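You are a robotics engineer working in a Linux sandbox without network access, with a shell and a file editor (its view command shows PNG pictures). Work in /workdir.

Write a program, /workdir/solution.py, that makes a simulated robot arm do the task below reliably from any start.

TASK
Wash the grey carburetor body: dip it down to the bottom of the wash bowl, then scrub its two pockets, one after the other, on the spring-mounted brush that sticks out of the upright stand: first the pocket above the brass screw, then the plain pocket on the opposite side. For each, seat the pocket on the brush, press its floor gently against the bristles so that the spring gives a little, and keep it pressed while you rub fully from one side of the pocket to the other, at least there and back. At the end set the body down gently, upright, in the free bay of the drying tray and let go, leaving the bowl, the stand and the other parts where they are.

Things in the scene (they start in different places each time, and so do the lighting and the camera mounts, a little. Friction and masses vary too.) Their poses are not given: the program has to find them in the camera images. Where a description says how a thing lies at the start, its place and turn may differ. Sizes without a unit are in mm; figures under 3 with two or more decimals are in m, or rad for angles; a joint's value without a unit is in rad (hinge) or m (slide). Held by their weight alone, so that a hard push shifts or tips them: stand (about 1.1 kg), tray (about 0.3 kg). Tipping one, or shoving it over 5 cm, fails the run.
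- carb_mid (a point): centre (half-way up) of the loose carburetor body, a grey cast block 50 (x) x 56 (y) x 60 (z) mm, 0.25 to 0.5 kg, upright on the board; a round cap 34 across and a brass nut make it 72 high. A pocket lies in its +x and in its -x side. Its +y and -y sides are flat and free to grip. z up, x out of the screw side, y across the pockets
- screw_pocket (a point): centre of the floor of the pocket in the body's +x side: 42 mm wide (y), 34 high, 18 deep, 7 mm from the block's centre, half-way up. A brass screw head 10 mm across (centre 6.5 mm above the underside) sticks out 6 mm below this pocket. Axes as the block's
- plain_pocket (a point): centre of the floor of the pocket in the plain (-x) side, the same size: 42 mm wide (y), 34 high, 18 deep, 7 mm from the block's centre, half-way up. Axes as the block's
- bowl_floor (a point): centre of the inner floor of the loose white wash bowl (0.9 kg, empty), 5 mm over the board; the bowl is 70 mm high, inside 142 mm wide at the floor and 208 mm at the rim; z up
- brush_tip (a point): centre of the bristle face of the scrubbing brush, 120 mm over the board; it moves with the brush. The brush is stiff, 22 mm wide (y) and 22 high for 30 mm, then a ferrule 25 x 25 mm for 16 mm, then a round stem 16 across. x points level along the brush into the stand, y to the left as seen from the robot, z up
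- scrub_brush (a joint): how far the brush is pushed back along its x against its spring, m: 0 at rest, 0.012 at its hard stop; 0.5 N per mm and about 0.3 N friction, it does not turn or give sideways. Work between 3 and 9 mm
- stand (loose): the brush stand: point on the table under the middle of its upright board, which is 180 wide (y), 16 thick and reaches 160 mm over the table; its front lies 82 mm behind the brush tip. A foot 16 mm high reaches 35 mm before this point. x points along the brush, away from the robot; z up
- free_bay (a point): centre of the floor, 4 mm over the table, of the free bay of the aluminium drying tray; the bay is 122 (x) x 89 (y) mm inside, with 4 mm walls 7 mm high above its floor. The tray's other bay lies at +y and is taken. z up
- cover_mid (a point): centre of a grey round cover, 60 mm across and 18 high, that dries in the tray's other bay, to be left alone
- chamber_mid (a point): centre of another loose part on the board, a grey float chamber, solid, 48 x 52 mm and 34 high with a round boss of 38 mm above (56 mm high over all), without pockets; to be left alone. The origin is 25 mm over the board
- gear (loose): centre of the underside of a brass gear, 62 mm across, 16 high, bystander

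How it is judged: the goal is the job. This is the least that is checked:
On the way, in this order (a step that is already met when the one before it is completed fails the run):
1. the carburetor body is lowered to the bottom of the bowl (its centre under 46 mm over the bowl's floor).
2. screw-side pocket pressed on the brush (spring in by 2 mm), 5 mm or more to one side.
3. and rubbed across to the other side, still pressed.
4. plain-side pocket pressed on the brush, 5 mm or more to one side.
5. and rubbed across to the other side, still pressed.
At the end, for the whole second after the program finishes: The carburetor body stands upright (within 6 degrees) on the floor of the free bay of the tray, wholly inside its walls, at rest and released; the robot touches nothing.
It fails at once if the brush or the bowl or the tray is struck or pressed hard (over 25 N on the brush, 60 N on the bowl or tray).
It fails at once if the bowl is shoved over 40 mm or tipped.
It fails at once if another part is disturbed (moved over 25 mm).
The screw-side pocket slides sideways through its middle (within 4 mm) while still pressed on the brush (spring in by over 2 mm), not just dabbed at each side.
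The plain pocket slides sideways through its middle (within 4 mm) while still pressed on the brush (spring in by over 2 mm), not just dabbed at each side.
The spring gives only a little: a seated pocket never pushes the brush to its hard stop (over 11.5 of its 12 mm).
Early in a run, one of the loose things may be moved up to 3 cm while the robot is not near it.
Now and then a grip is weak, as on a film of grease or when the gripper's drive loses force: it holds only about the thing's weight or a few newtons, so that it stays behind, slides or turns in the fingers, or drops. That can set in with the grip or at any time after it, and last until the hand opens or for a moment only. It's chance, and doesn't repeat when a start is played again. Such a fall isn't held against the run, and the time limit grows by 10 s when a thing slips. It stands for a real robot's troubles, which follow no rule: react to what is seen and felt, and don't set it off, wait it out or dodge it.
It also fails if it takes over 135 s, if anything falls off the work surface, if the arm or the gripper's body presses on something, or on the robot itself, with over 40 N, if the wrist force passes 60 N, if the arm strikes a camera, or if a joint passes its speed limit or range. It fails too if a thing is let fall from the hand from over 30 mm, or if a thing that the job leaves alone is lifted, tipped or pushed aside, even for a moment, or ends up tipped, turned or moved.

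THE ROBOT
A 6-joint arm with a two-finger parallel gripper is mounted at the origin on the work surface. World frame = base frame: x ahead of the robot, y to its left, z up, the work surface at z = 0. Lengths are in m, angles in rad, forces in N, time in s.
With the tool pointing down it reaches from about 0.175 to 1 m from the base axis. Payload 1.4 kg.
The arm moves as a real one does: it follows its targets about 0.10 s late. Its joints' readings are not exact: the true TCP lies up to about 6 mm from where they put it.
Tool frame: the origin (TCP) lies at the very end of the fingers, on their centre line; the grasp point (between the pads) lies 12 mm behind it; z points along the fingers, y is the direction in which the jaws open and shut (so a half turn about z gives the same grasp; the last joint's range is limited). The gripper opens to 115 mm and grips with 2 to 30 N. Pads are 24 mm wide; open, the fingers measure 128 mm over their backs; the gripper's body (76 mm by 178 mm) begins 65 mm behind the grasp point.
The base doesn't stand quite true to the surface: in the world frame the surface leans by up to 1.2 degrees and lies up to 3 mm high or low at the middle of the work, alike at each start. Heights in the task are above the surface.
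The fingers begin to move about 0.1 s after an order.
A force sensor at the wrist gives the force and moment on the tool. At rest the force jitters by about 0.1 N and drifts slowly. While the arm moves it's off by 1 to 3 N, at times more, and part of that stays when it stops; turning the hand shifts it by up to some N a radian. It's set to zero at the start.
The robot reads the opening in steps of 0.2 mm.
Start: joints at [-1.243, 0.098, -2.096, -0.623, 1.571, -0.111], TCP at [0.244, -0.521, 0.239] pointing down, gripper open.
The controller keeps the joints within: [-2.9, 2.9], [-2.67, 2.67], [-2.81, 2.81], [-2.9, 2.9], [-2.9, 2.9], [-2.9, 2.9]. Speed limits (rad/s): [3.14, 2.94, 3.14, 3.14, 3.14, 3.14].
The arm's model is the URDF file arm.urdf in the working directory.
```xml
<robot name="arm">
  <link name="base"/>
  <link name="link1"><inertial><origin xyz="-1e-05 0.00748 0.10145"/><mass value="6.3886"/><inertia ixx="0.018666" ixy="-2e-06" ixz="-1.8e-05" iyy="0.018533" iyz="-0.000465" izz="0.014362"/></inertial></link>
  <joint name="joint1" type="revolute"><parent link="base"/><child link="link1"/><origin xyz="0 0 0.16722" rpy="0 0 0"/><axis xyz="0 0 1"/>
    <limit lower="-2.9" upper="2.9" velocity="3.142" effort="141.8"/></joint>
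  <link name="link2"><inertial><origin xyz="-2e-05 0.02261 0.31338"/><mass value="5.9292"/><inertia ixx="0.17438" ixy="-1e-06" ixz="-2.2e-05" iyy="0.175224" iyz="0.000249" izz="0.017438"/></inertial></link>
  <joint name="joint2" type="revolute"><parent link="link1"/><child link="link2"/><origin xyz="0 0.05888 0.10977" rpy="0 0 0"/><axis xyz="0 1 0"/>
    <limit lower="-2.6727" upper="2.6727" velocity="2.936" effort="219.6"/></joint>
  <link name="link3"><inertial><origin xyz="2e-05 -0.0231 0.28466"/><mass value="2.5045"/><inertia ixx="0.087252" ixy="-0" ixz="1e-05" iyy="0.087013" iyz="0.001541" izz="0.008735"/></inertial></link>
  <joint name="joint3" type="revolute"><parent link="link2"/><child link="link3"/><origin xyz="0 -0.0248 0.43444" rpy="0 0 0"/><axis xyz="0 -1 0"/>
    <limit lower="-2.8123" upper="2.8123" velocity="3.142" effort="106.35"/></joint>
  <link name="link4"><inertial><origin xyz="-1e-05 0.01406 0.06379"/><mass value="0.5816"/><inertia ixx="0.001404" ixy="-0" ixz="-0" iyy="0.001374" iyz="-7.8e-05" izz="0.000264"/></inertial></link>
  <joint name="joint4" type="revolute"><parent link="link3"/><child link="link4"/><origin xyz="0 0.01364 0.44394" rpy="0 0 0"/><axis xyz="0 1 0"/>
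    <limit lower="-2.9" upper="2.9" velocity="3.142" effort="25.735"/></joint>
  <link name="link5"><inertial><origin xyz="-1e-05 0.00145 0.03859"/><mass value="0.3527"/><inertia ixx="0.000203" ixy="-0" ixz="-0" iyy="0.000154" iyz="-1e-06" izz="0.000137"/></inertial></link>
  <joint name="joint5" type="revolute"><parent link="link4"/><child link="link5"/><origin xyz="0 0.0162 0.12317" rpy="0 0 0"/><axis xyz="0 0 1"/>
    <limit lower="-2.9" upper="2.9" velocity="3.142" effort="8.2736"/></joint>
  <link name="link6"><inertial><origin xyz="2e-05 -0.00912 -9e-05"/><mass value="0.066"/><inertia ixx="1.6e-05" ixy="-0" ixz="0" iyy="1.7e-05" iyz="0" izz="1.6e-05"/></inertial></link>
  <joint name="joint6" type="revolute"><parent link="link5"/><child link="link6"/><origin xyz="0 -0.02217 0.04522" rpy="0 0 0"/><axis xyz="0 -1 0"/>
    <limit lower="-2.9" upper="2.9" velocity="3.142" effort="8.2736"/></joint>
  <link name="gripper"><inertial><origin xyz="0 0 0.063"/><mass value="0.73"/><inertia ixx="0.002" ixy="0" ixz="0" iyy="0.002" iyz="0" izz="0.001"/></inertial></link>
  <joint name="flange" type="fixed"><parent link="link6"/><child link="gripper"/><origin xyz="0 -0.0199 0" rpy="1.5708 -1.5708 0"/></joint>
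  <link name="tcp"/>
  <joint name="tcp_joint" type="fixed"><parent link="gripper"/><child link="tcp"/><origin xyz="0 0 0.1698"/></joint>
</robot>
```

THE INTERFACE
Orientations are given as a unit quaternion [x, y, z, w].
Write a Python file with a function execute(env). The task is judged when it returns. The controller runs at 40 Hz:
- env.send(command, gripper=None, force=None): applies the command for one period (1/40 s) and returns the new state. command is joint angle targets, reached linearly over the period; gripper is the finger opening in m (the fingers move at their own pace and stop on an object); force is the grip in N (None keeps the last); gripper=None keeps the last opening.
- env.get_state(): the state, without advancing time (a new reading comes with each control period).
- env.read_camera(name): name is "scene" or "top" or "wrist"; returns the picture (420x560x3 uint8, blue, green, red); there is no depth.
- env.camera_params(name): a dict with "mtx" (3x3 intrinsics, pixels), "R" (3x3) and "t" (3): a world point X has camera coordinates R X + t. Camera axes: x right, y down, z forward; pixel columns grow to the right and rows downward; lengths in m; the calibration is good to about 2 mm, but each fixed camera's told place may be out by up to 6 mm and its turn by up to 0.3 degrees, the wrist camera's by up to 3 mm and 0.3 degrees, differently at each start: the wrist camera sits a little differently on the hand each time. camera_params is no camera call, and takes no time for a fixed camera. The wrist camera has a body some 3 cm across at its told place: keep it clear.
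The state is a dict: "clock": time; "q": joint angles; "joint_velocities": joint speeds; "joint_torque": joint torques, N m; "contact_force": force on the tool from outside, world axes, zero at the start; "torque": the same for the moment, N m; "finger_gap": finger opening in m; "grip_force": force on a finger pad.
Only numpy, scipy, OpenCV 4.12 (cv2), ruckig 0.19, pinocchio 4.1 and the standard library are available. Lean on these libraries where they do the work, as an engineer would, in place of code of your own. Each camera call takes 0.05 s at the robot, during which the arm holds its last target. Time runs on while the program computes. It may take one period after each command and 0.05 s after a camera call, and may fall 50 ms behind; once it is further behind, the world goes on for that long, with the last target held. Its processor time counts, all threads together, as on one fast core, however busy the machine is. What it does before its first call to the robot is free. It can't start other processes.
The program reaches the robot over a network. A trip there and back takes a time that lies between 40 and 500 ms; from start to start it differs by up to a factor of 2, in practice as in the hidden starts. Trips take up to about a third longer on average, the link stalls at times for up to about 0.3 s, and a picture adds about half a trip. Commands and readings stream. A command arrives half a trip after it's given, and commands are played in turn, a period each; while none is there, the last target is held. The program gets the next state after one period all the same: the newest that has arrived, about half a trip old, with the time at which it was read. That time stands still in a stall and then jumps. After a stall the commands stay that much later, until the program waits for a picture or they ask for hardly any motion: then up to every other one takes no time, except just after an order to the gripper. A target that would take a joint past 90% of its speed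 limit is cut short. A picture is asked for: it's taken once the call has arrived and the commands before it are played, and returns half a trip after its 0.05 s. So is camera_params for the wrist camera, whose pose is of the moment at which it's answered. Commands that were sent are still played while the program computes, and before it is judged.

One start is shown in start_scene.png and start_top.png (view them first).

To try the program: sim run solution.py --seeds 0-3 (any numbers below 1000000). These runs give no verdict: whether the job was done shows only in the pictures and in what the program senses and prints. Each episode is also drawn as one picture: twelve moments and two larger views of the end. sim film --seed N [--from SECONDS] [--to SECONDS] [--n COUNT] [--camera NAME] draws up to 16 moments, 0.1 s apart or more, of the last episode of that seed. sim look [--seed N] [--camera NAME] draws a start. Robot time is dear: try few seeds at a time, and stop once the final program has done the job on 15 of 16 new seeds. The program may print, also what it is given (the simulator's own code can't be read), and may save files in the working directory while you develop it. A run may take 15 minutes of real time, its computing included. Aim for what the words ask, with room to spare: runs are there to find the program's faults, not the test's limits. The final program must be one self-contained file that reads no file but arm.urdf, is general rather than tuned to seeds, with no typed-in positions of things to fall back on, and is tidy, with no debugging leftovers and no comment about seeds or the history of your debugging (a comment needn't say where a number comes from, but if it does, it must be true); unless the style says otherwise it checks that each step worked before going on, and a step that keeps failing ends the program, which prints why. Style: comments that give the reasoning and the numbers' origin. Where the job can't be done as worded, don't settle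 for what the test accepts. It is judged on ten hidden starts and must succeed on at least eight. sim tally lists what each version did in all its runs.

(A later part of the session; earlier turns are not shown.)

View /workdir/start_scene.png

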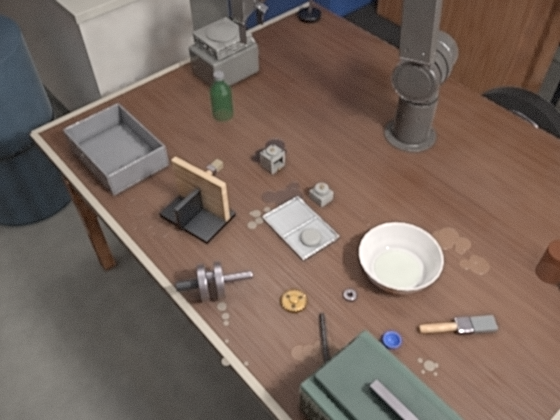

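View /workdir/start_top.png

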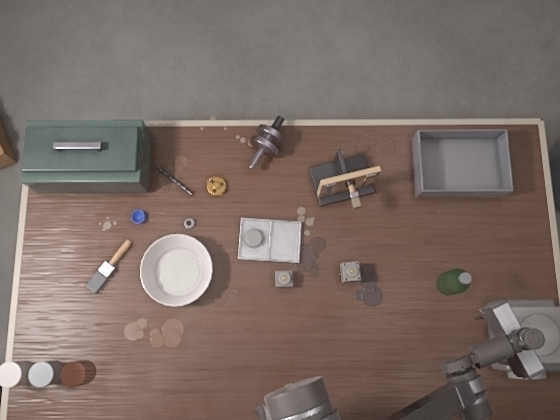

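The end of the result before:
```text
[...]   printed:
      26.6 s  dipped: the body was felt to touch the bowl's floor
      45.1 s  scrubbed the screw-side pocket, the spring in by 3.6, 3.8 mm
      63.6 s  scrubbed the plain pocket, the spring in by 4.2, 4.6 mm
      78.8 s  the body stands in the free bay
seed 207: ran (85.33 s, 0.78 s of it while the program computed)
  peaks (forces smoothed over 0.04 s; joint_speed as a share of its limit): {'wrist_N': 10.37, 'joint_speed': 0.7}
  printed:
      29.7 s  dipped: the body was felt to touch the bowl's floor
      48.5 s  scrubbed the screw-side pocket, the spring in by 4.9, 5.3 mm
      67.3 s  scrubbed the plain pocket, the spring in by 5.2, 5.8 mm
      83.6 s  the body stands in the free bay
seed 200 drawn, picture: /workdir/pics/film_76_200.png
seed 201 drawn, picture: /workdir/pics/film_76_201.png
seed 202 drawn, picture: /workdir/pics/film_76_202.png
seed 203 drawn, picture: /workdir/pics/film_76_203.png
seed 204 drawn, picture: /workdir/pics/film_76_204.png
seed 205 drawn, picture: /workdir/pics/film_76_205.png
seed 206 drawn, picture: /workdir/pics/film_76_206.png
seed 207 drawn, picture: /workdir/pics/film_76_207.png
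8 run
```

```bash
cd /workdir && sim run solution.py --seeds 208-215 2>&1 | tail -80
```

View /workdir/pics/film_76_200.png

```text
seed 208: ran (78.41 s, 0.89 s of it while the program computed)
  peaks (forces smoothed over 0.04 s; joint_speed as a share of its limit): {'wrist_N': 7.71, 'joint_speed': 0.7}
  printed:
      26.8 s  dipped: the body was felt to touch the bowl's floor
      45.7 s  scrubbed the screw-side pocket, the spring in by 4.1, 4.2 mm
      64.0 s  scrubbed the plain pocket, the spring in by 3.7, 3.7 mm
      76.8 s  the body stands in the free bay
seed 209: ran (98.57 s, 0.98 s of it while the program computed)
  peaks (forces smoothed over 0.04 s; joint_speed as a share of its limit): {'wrist_N': 6.14, 'joint_speed': 0.7}
  printed:
      27.1 s  dipped: the body was felt to touch the bowl's floor
      34.3 s  the body has shifted in the fingers
      66.8 s  scrubbed the screw-side pocket, the spring in by 3.8, 4.0 mm
      83.9 s  scrubbed the plain pocket, the spring in by 3.9, 4.1 mm
      97.0 s  the body stands in the free bay
seed 210: ran (80.7 s, 0.89 s of it while the program computed)
  peaks (forces smoothed over 0.04 s; joint_speed as a share of its limit): {'wrist_N': 10.31, 'joint_speed': 0.7}
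  printed:
      27.9 s  dipped: the body was felt to touch the bowl's floor
      45.8 s  scrubbed the screw-side pocket, the spring in by 3.4, 3.5 mm
      64.2 s  scrubbed the plain pocket, the spring in by 3.5, 3.8 mm
      79.1 s  the body stands in the free bay
seed 211: ran (81.47 s, 0.83 s of it while the program computed)
  peaks (forces smoothed over 0.04 s; joint_speed as a share of its limit): {'wrist_N': 10.85, 'joint_speed': 0.7}
  printed:
      28.6 s  dipped: the body was felt to touch the bowl's floor
      47.5 s  scrubbed the screw-side pocket, the spring in by 3.3, 3.7 mm
      65.3 s  scrubbed the plain pocket, the spring in by 4.3, 4.4 mm
      79.8 s  the body stands in the free bay
seed 212: ran (78.54 s, 0.78 s of it while the program computed)
  peaks (forces smoothed over 0.04 s; joint_speed as a share of its limit): {'wrist_N': 6.59, 'joint_speed': 0.7}
  printed:
      27.8 s  dipped: the body was felt to touch the bowl's floor
      46.5 s  scrubbed the screw-side pocket, the spring in by 3.4, 3.4 mm
      63.9 s  scrubbed the plain pocket, the spring in by 3.8, 3.6 mm
      77.0 s  the body stands in the free bay
seed 213: ran (112.25 s, 1.36 s of it while the program computed)
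  peaks (forces smoothed over 0.04 s; joint_speed as a share of its limit): {'wrist_N': 10.3, 'joint_speed': 0.7}
  printed:
      16.1 s  the body has shifted in the fingers
      32.4 s  taking the body to where it can be gripped well
      60.7 s  dipped: the body was felt to touch the bowl's floor
      79.7 s  scrubbed the screw-side pocket, the spring in by 4.2, 4.4 mm
      97.1 s  scrubbed the plain pocket, the spring in by 4.3, 4.4 mm
     110.7 s  the body stands in the free bay
seed 214: ran (86.76 s, 0.93 s of it while the program computed)
  peaks (forces smoothed over 0.04 s; joint_speed as a share of its limit): {'wrist_N': 14.27, 'joint_speed': 0.71}
  printed:
      32.7 s  dipped: the body was felt to touch the bowl's floor
      51.2 s  scrubbed the screw-side pocket, the spring in by 4.6, 5.2 mm
      70.0 s  scrubbed the plain pocket, the spring in by 4.3, 4.4 mm
      85.0 s  the body stands in the free bay
seed 215: ran (83.44 s, 1.1 s of it while the program computed)
  peaks (forces smoothed over 0.04 s; joint_speed as a share of its limit): {'wrist_N': 9.57, 'joint_speed': 0.7}
  printed:
      30.7 s  dipped: the body was felt to touch the bowl's floor
      49.8 s  scrubbed the screw-side pocket, the spring in by 3.2, 3.2 mm
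      67.6 s  scrubbed the plain pocket, the spring in by 3.5, 3.4 mm
      81.8 s  the body stands in the free bay
seed 208 drawn, picture: /workdir/pics/film_84_208.png
seed 209 drawn, picture: /workdir/pics/film_84_209.png
seed 210 drawn, picture: /workdir/pics/film_84_210.png
seed 211 drawn, picture: /workdir/pics/film_84_211.png
seed 212 drawn, picture: /workdir/pics/film_84_212.png
seed 213 drawn, picture: /workdir/pics/film_84_213.png
seed 214 drawn, picture: /workdir/pics/film_84_214.png
seed 215 drawn, picture: /workdir/pics/film_84_215.png
8 run
```

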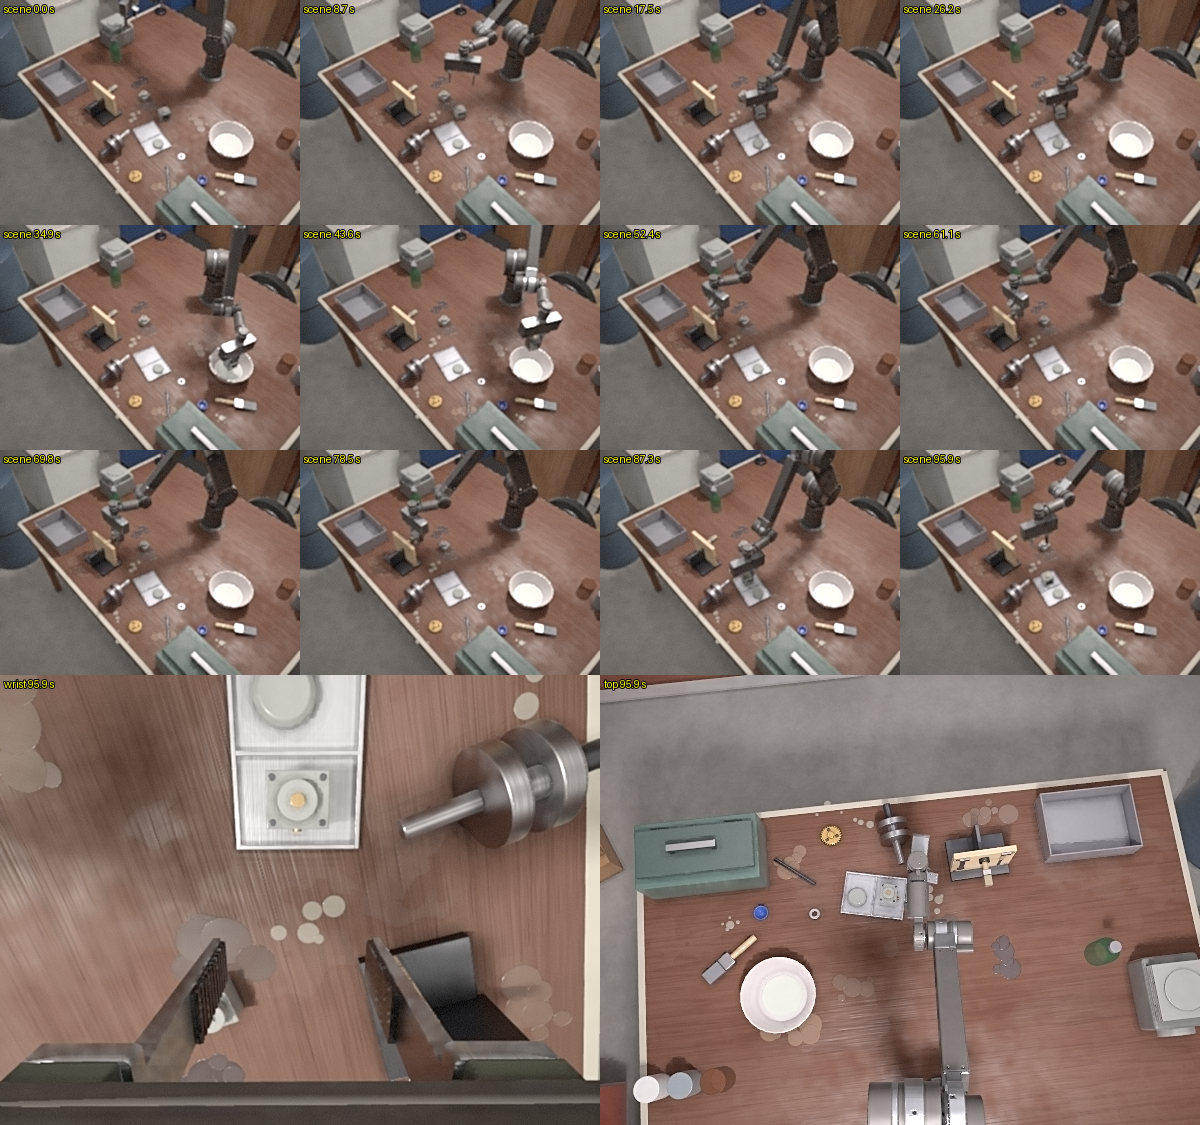

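```bash
cd /workdir && python3 - <<'E'
import cv2,numpy as np,glob
t=[]
for s in range(200,216):
    im=cv2.imread(glob.glob(f'pics/film_*_{s}.png')[0])
    w=cv2.resize(im[675:1125,0:600],(400,300),interpolation=cv2.INTER_AREA);cv2.putText(w,str(s),(340,20),0,.7,(0,255,255),2);t.append(w)
cv2.imwrite('m.png',np.vstack([np.hstack(t[i:i+4]) for i in range(0,16,4)]))
E
sim film --seed 209 --from 28 --to 52 --n 16 --camera wrist; sim film --seed 213 --from 12 --to 45 --n 16 --camera scene; sim tally
```

View /workdir/m.png

```text
picture: /workdir/pics/part_2_209.png
picture: /workdir/pics/part_3_213.png
versions 1-2: 3 runs
version 3, p2.py: 24 runs, on seeds 0-23; peak wrist force 0 N, highest fall 0 mm, largest shift of a thing to be left alone 0 mm
version 4, dev.py: 1 runs, on seeds 1; peak wrist force 7 N, highest fall 0 mm, largest shift of a thing to be left alone 0 mm
version 5, dev.py: 4 runs, on seeds 2-5; peak wrist force 20 N, highest fall 0 mm, largest shift of a thing to be left alone 0 mm
version 6, dev.py: 4 runs, on seeds 3-6; peak wrist force 9 N, highest fall 0 mm, largest shift of a thing to be left alone 0 mm
version 7, devi.py: 4 runs, on seeds 2-4,6; peak wrist force 36 N, highest fall 151 mm, largest shift of a thing to be left alone 3 mm
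version 8, devi.py: 3 runs, on seeds 3-4,6; peak wrist force 36 N, highest fall 165 mm, largest shift of a thing to be left alone 0 mm
version 9, devi.py: 3 runs, on seeds 3-4,6; peak wrist force 11 N, highest fall 151 mm, largest shift of a thing to be left alone 4 mm
version 10, dev.py: 8 runs, on seeds 7-14; peak wrist force 12 N, highest fall 0 mm, largest shift of a thing to be left alone 0 mm
version 11, solution.py: 8 runs, on seeds 100-107; peak wrist force 12 N, highest fall 0 mm, largest shift of a thing to be left alone 0 mm
version 12, devi.py: 2 runs, on seeds 100,102; peak wrist force 8 N, highest fall 0 mm, largest shift of a thing to be left alone 0 mm
version 13, dev.py: 4 runs, on seeds 100-103; peak wrist force 11 N, highest fall 0 mm, largest shift of a thing to be left alone 0 mm
version 14, solution.py as it stands: 16 runs, on seeds 200-215; peak wrist force 14 N, highest fall 0 mm, largest shift of a thing to be left alone 0 mm
```

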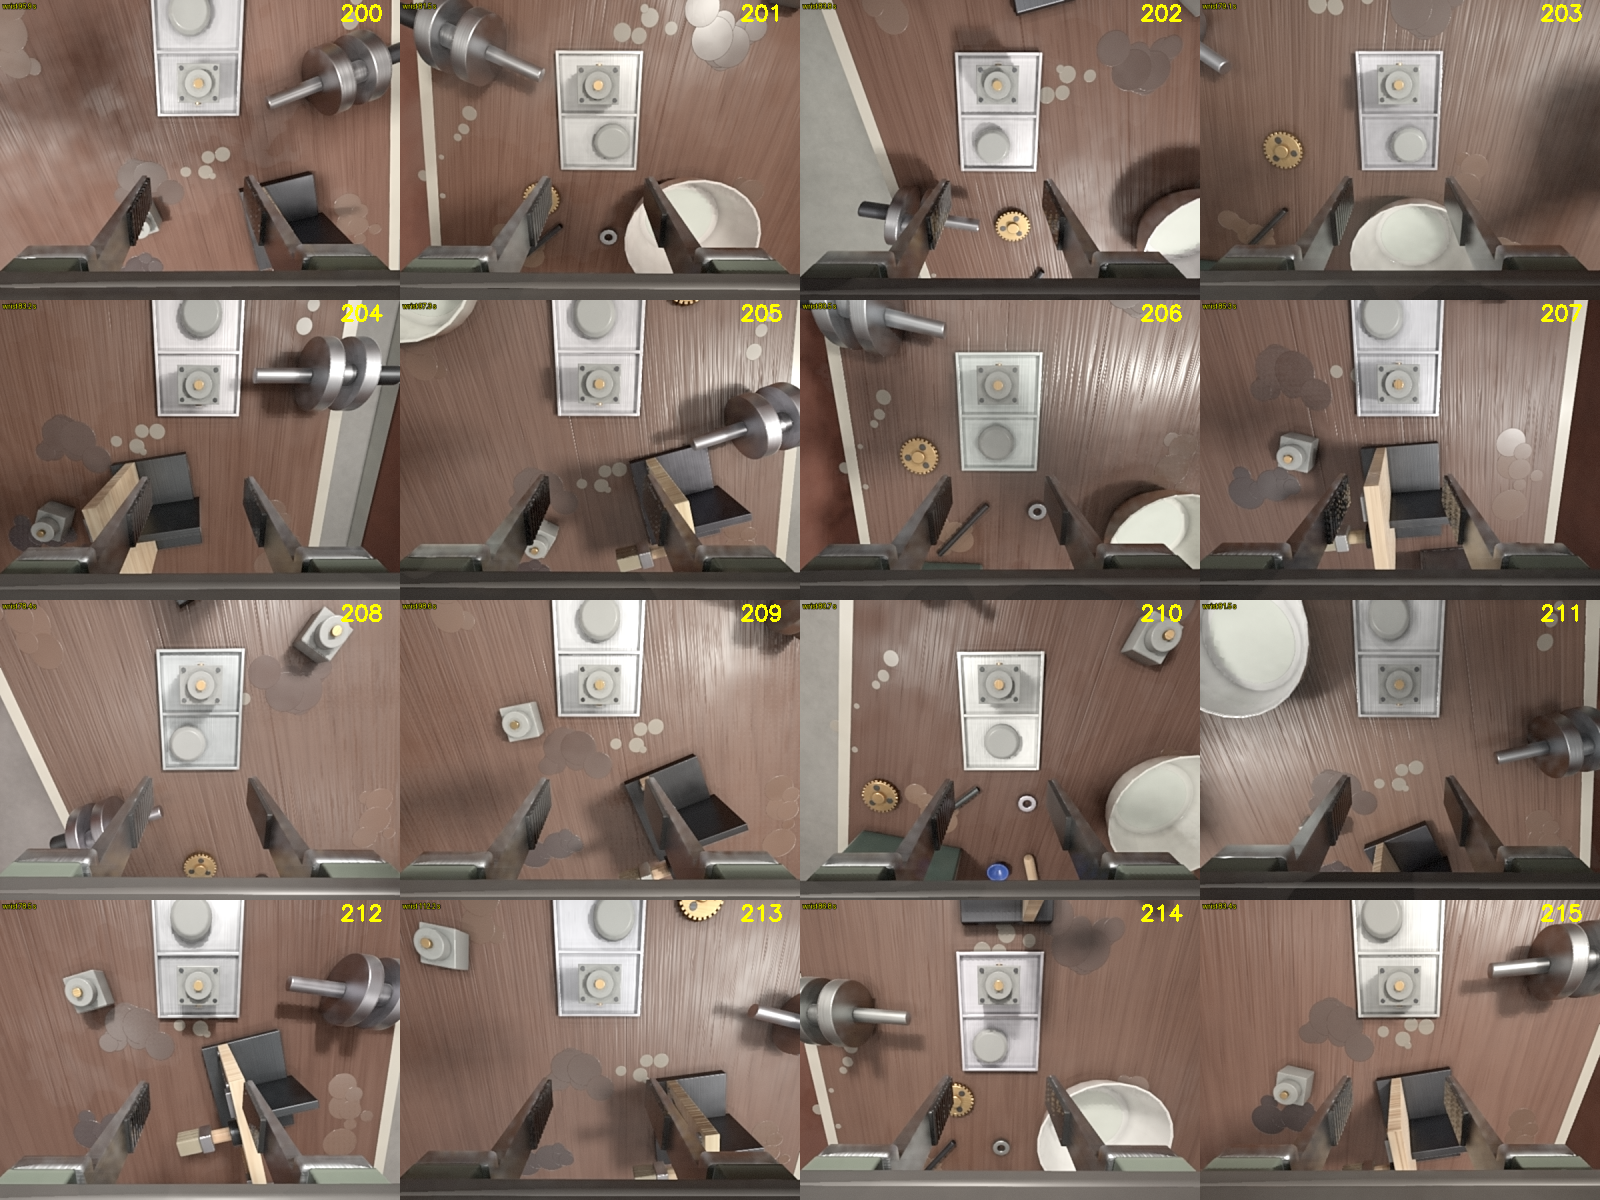

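View /workdir/pics/part_2_209.png

```bash
cd /workdir && for p in 200:61.4 201:46.6 202:48.4 203:45.4 204:49.8 205:64.4 206:45.1 207:48.5 208:45.7 209:66.8 210:45.8 211:47.5 212:46.5 213:79.7 214:51.2 215:49.8; do s=${p%:*}; t=${p#*:}; sim film --seed $s --from $(python3 -c "print($t-5)") --to $(python3 -c "print($t+13)") --n 2 --camera wrist; done > o.txt; cat o.txt | head -3; python3 - <<'E'
import cv2
f=[l.split()[-1] for l in open('/workdir/o.txt')]
print(cv2.imread(f[0]).shape)
E
```

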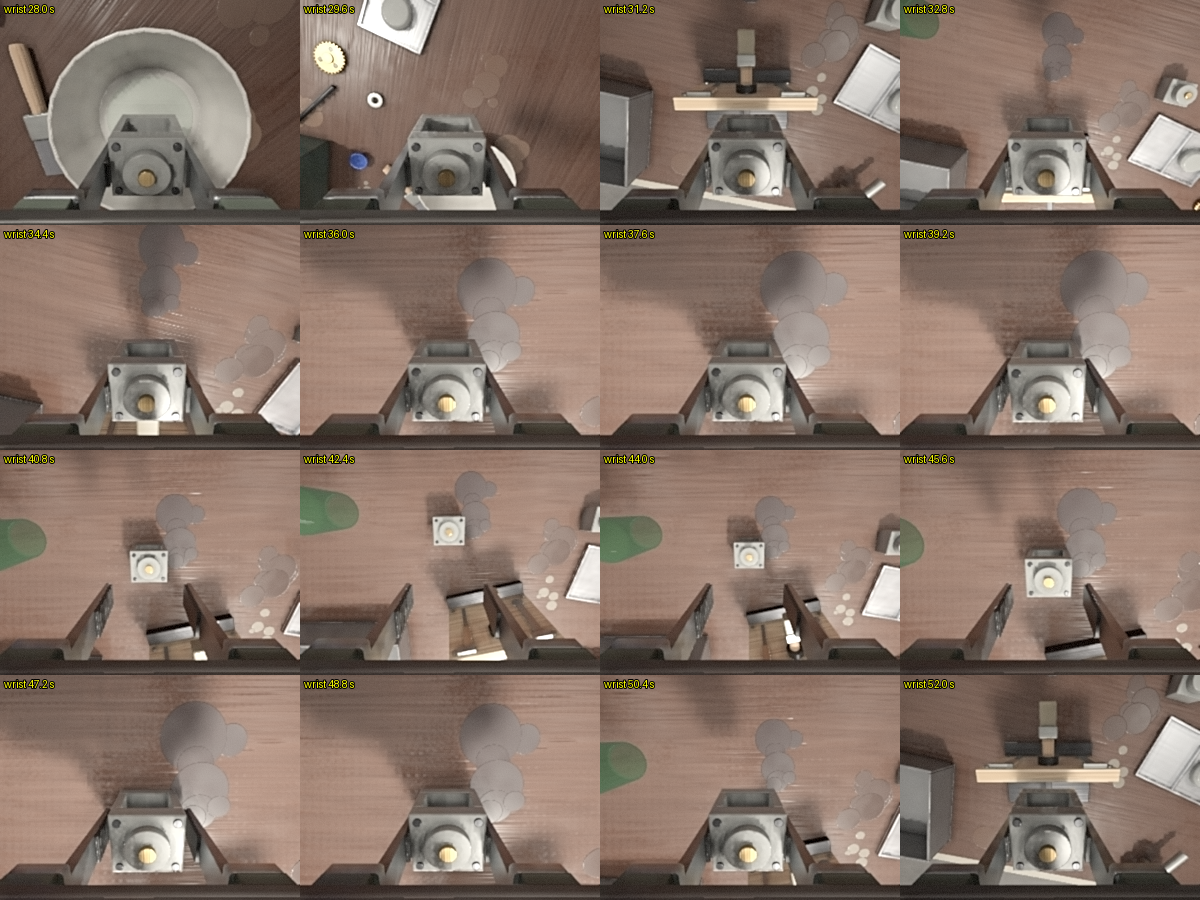

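```text
picture: /workdir/pics/part_4_200.png
picture: /workdir/pics/part_5_201.png
picture: /workdir/pics/part_6_202.png
(450, 1200, 3)
```

```bash
cd /workdir && python3 - <<'E'
import cv2,numpy as np
f=[l.split()[-1] for l in open('o.txt')]
t=[]
for p in f:
    im=cv2.imread(p); w=np.hstack([im[60:420,200:400],im[60:420,800:1000]]);cv2.putText(w,p[-7:-4],(5,20),0,.7,(0,255,255),2);t.append(w)
cv2.imwrite('m.png',np.vstack([np.hstack(t[i:i+4]) for i in range(0,16,4)]))
E
```

View /workdir/m.png

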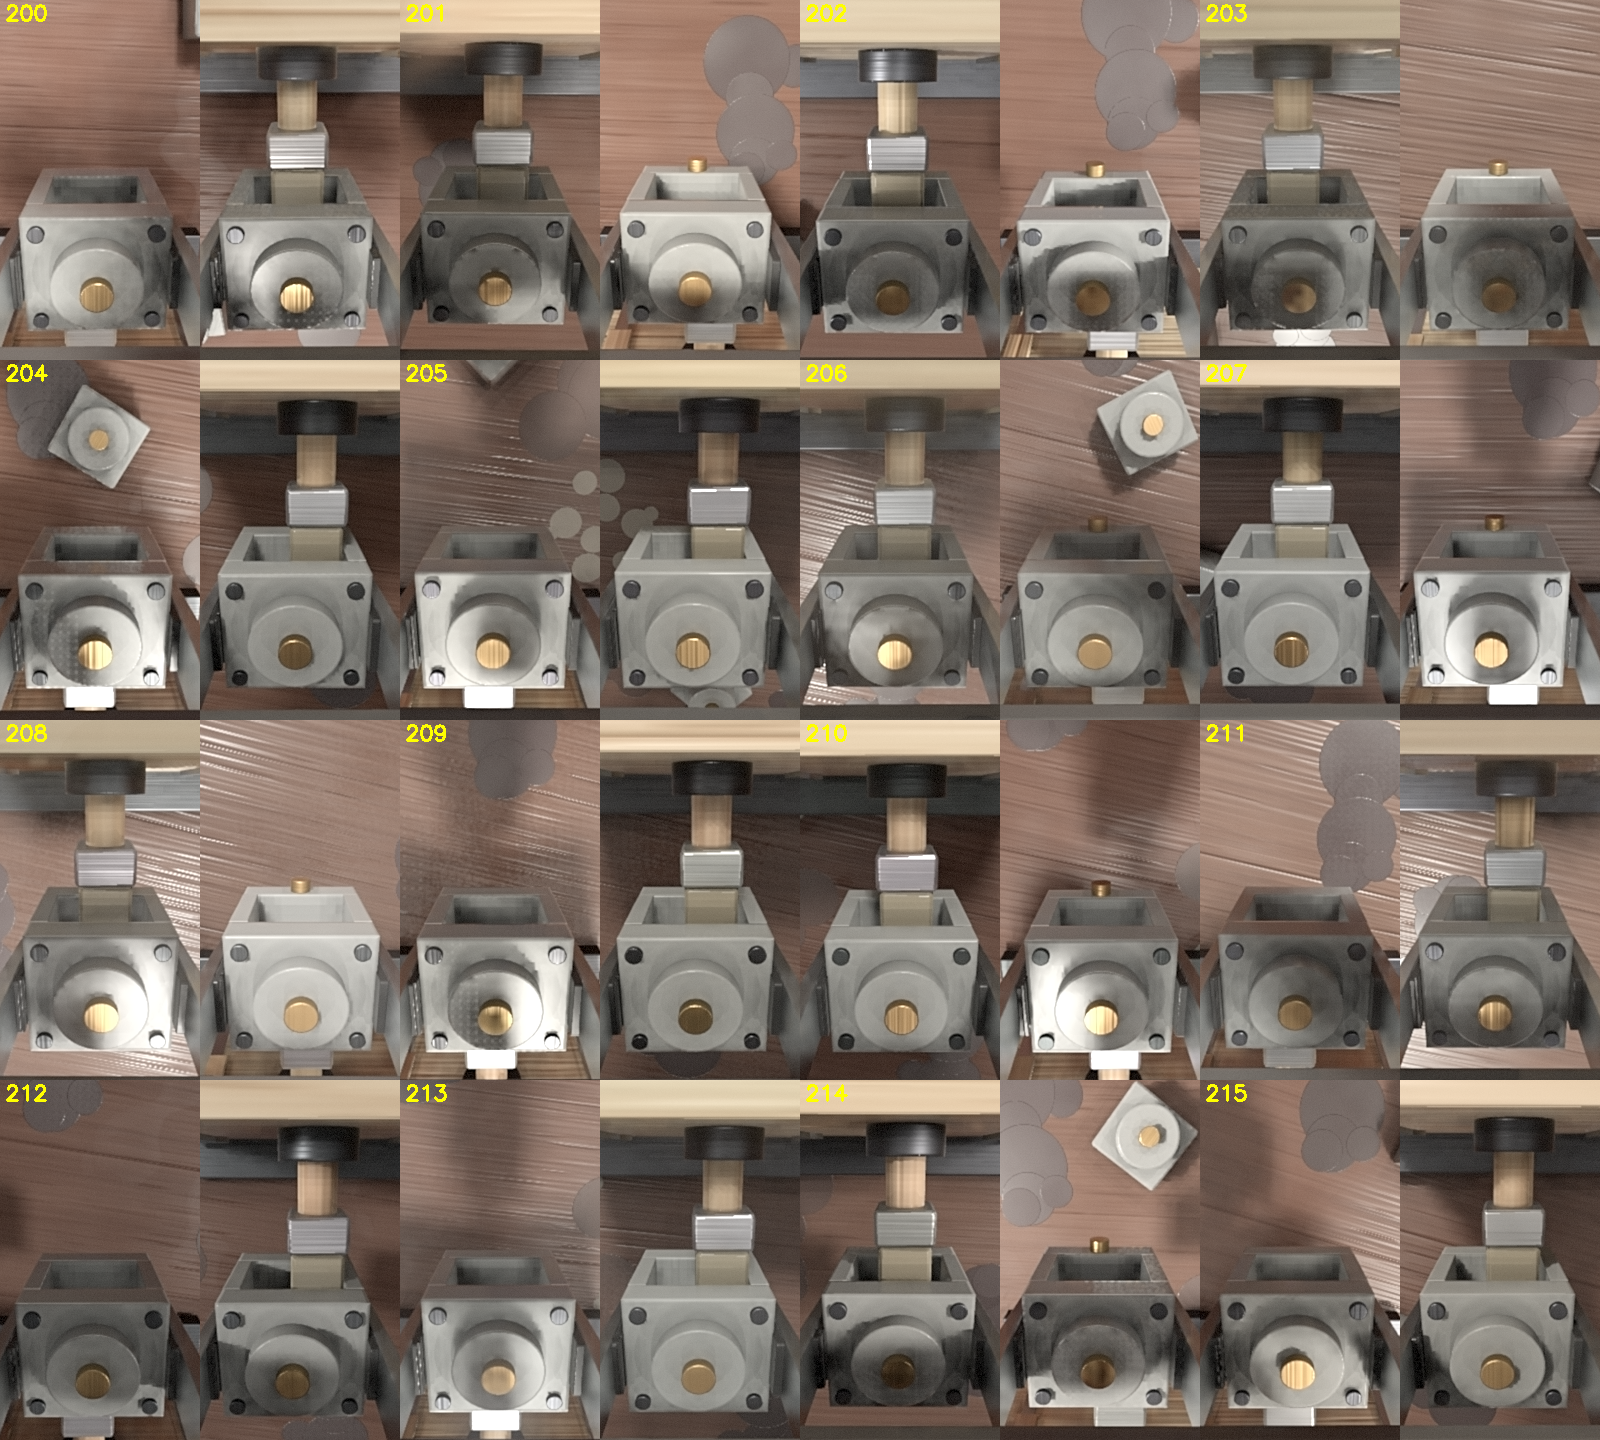

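```bash
cd /workdir && md5sum solution.py && head -40 solution.py && grep -n -i -E "seed|debug|open\(|pickle|todo" solution.py
```

```text
93df41e95f1e0442eef98e4c5fbca33b  solution.py
"""Wash the carburetor body: dip it, scrub both pockets on the brush, stand it in the drying tray.

The top camera gives rough places. Everything that has to be exact comes from fitting the things'
edges in wrist pictures; a Kalman filter joins those fits and calibrates arm and camera as it goes.
The link's delay rules out fast force control, so the hand is placed by sight, and the wrist sensor
confirms each contact and trims the press on the brush. A body that slips is put down, or found
where it fell and stood up, and gripped anew; then the step is done again.
"""
from collections import namedtuple
from functools import partial
from itertools import islice, product
from operator import attrgetter

import cv2
import numpy as np
import pinocchio as pin
from ruckig import InputParameter, Ruckig, Trajectory
from scipy.ndimage import map_coordinates
from scipy.spatial.distance import cdist

cv2.setNumThreads(1)    # the time of all threads is charged, so more of them gain nothing

URDF = "arm.urdf"
MM = 1e-3
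DEG = np.pi / 180
X, Y, Z = np.eye(3)


class Failed(Exception):
    """A step that keeps failing: ends the program."""


class Slipped(Exception):
    """The body is no longer in the fingers the way it was gripped."""


# ---------------------------------------------------------------- poses

def pose(p=(0, 0, 0), rotvec=(0, 0, 0)):
    T = np.eye(4)
672:    def open(self, gap):
1089:            self.arm.open(opening(held))
1152:        self.arm.open(opening(held))
1186:        self.arm.open(opening(self.world["held"]))  # it has fallen, or it has stayed on its floor
```

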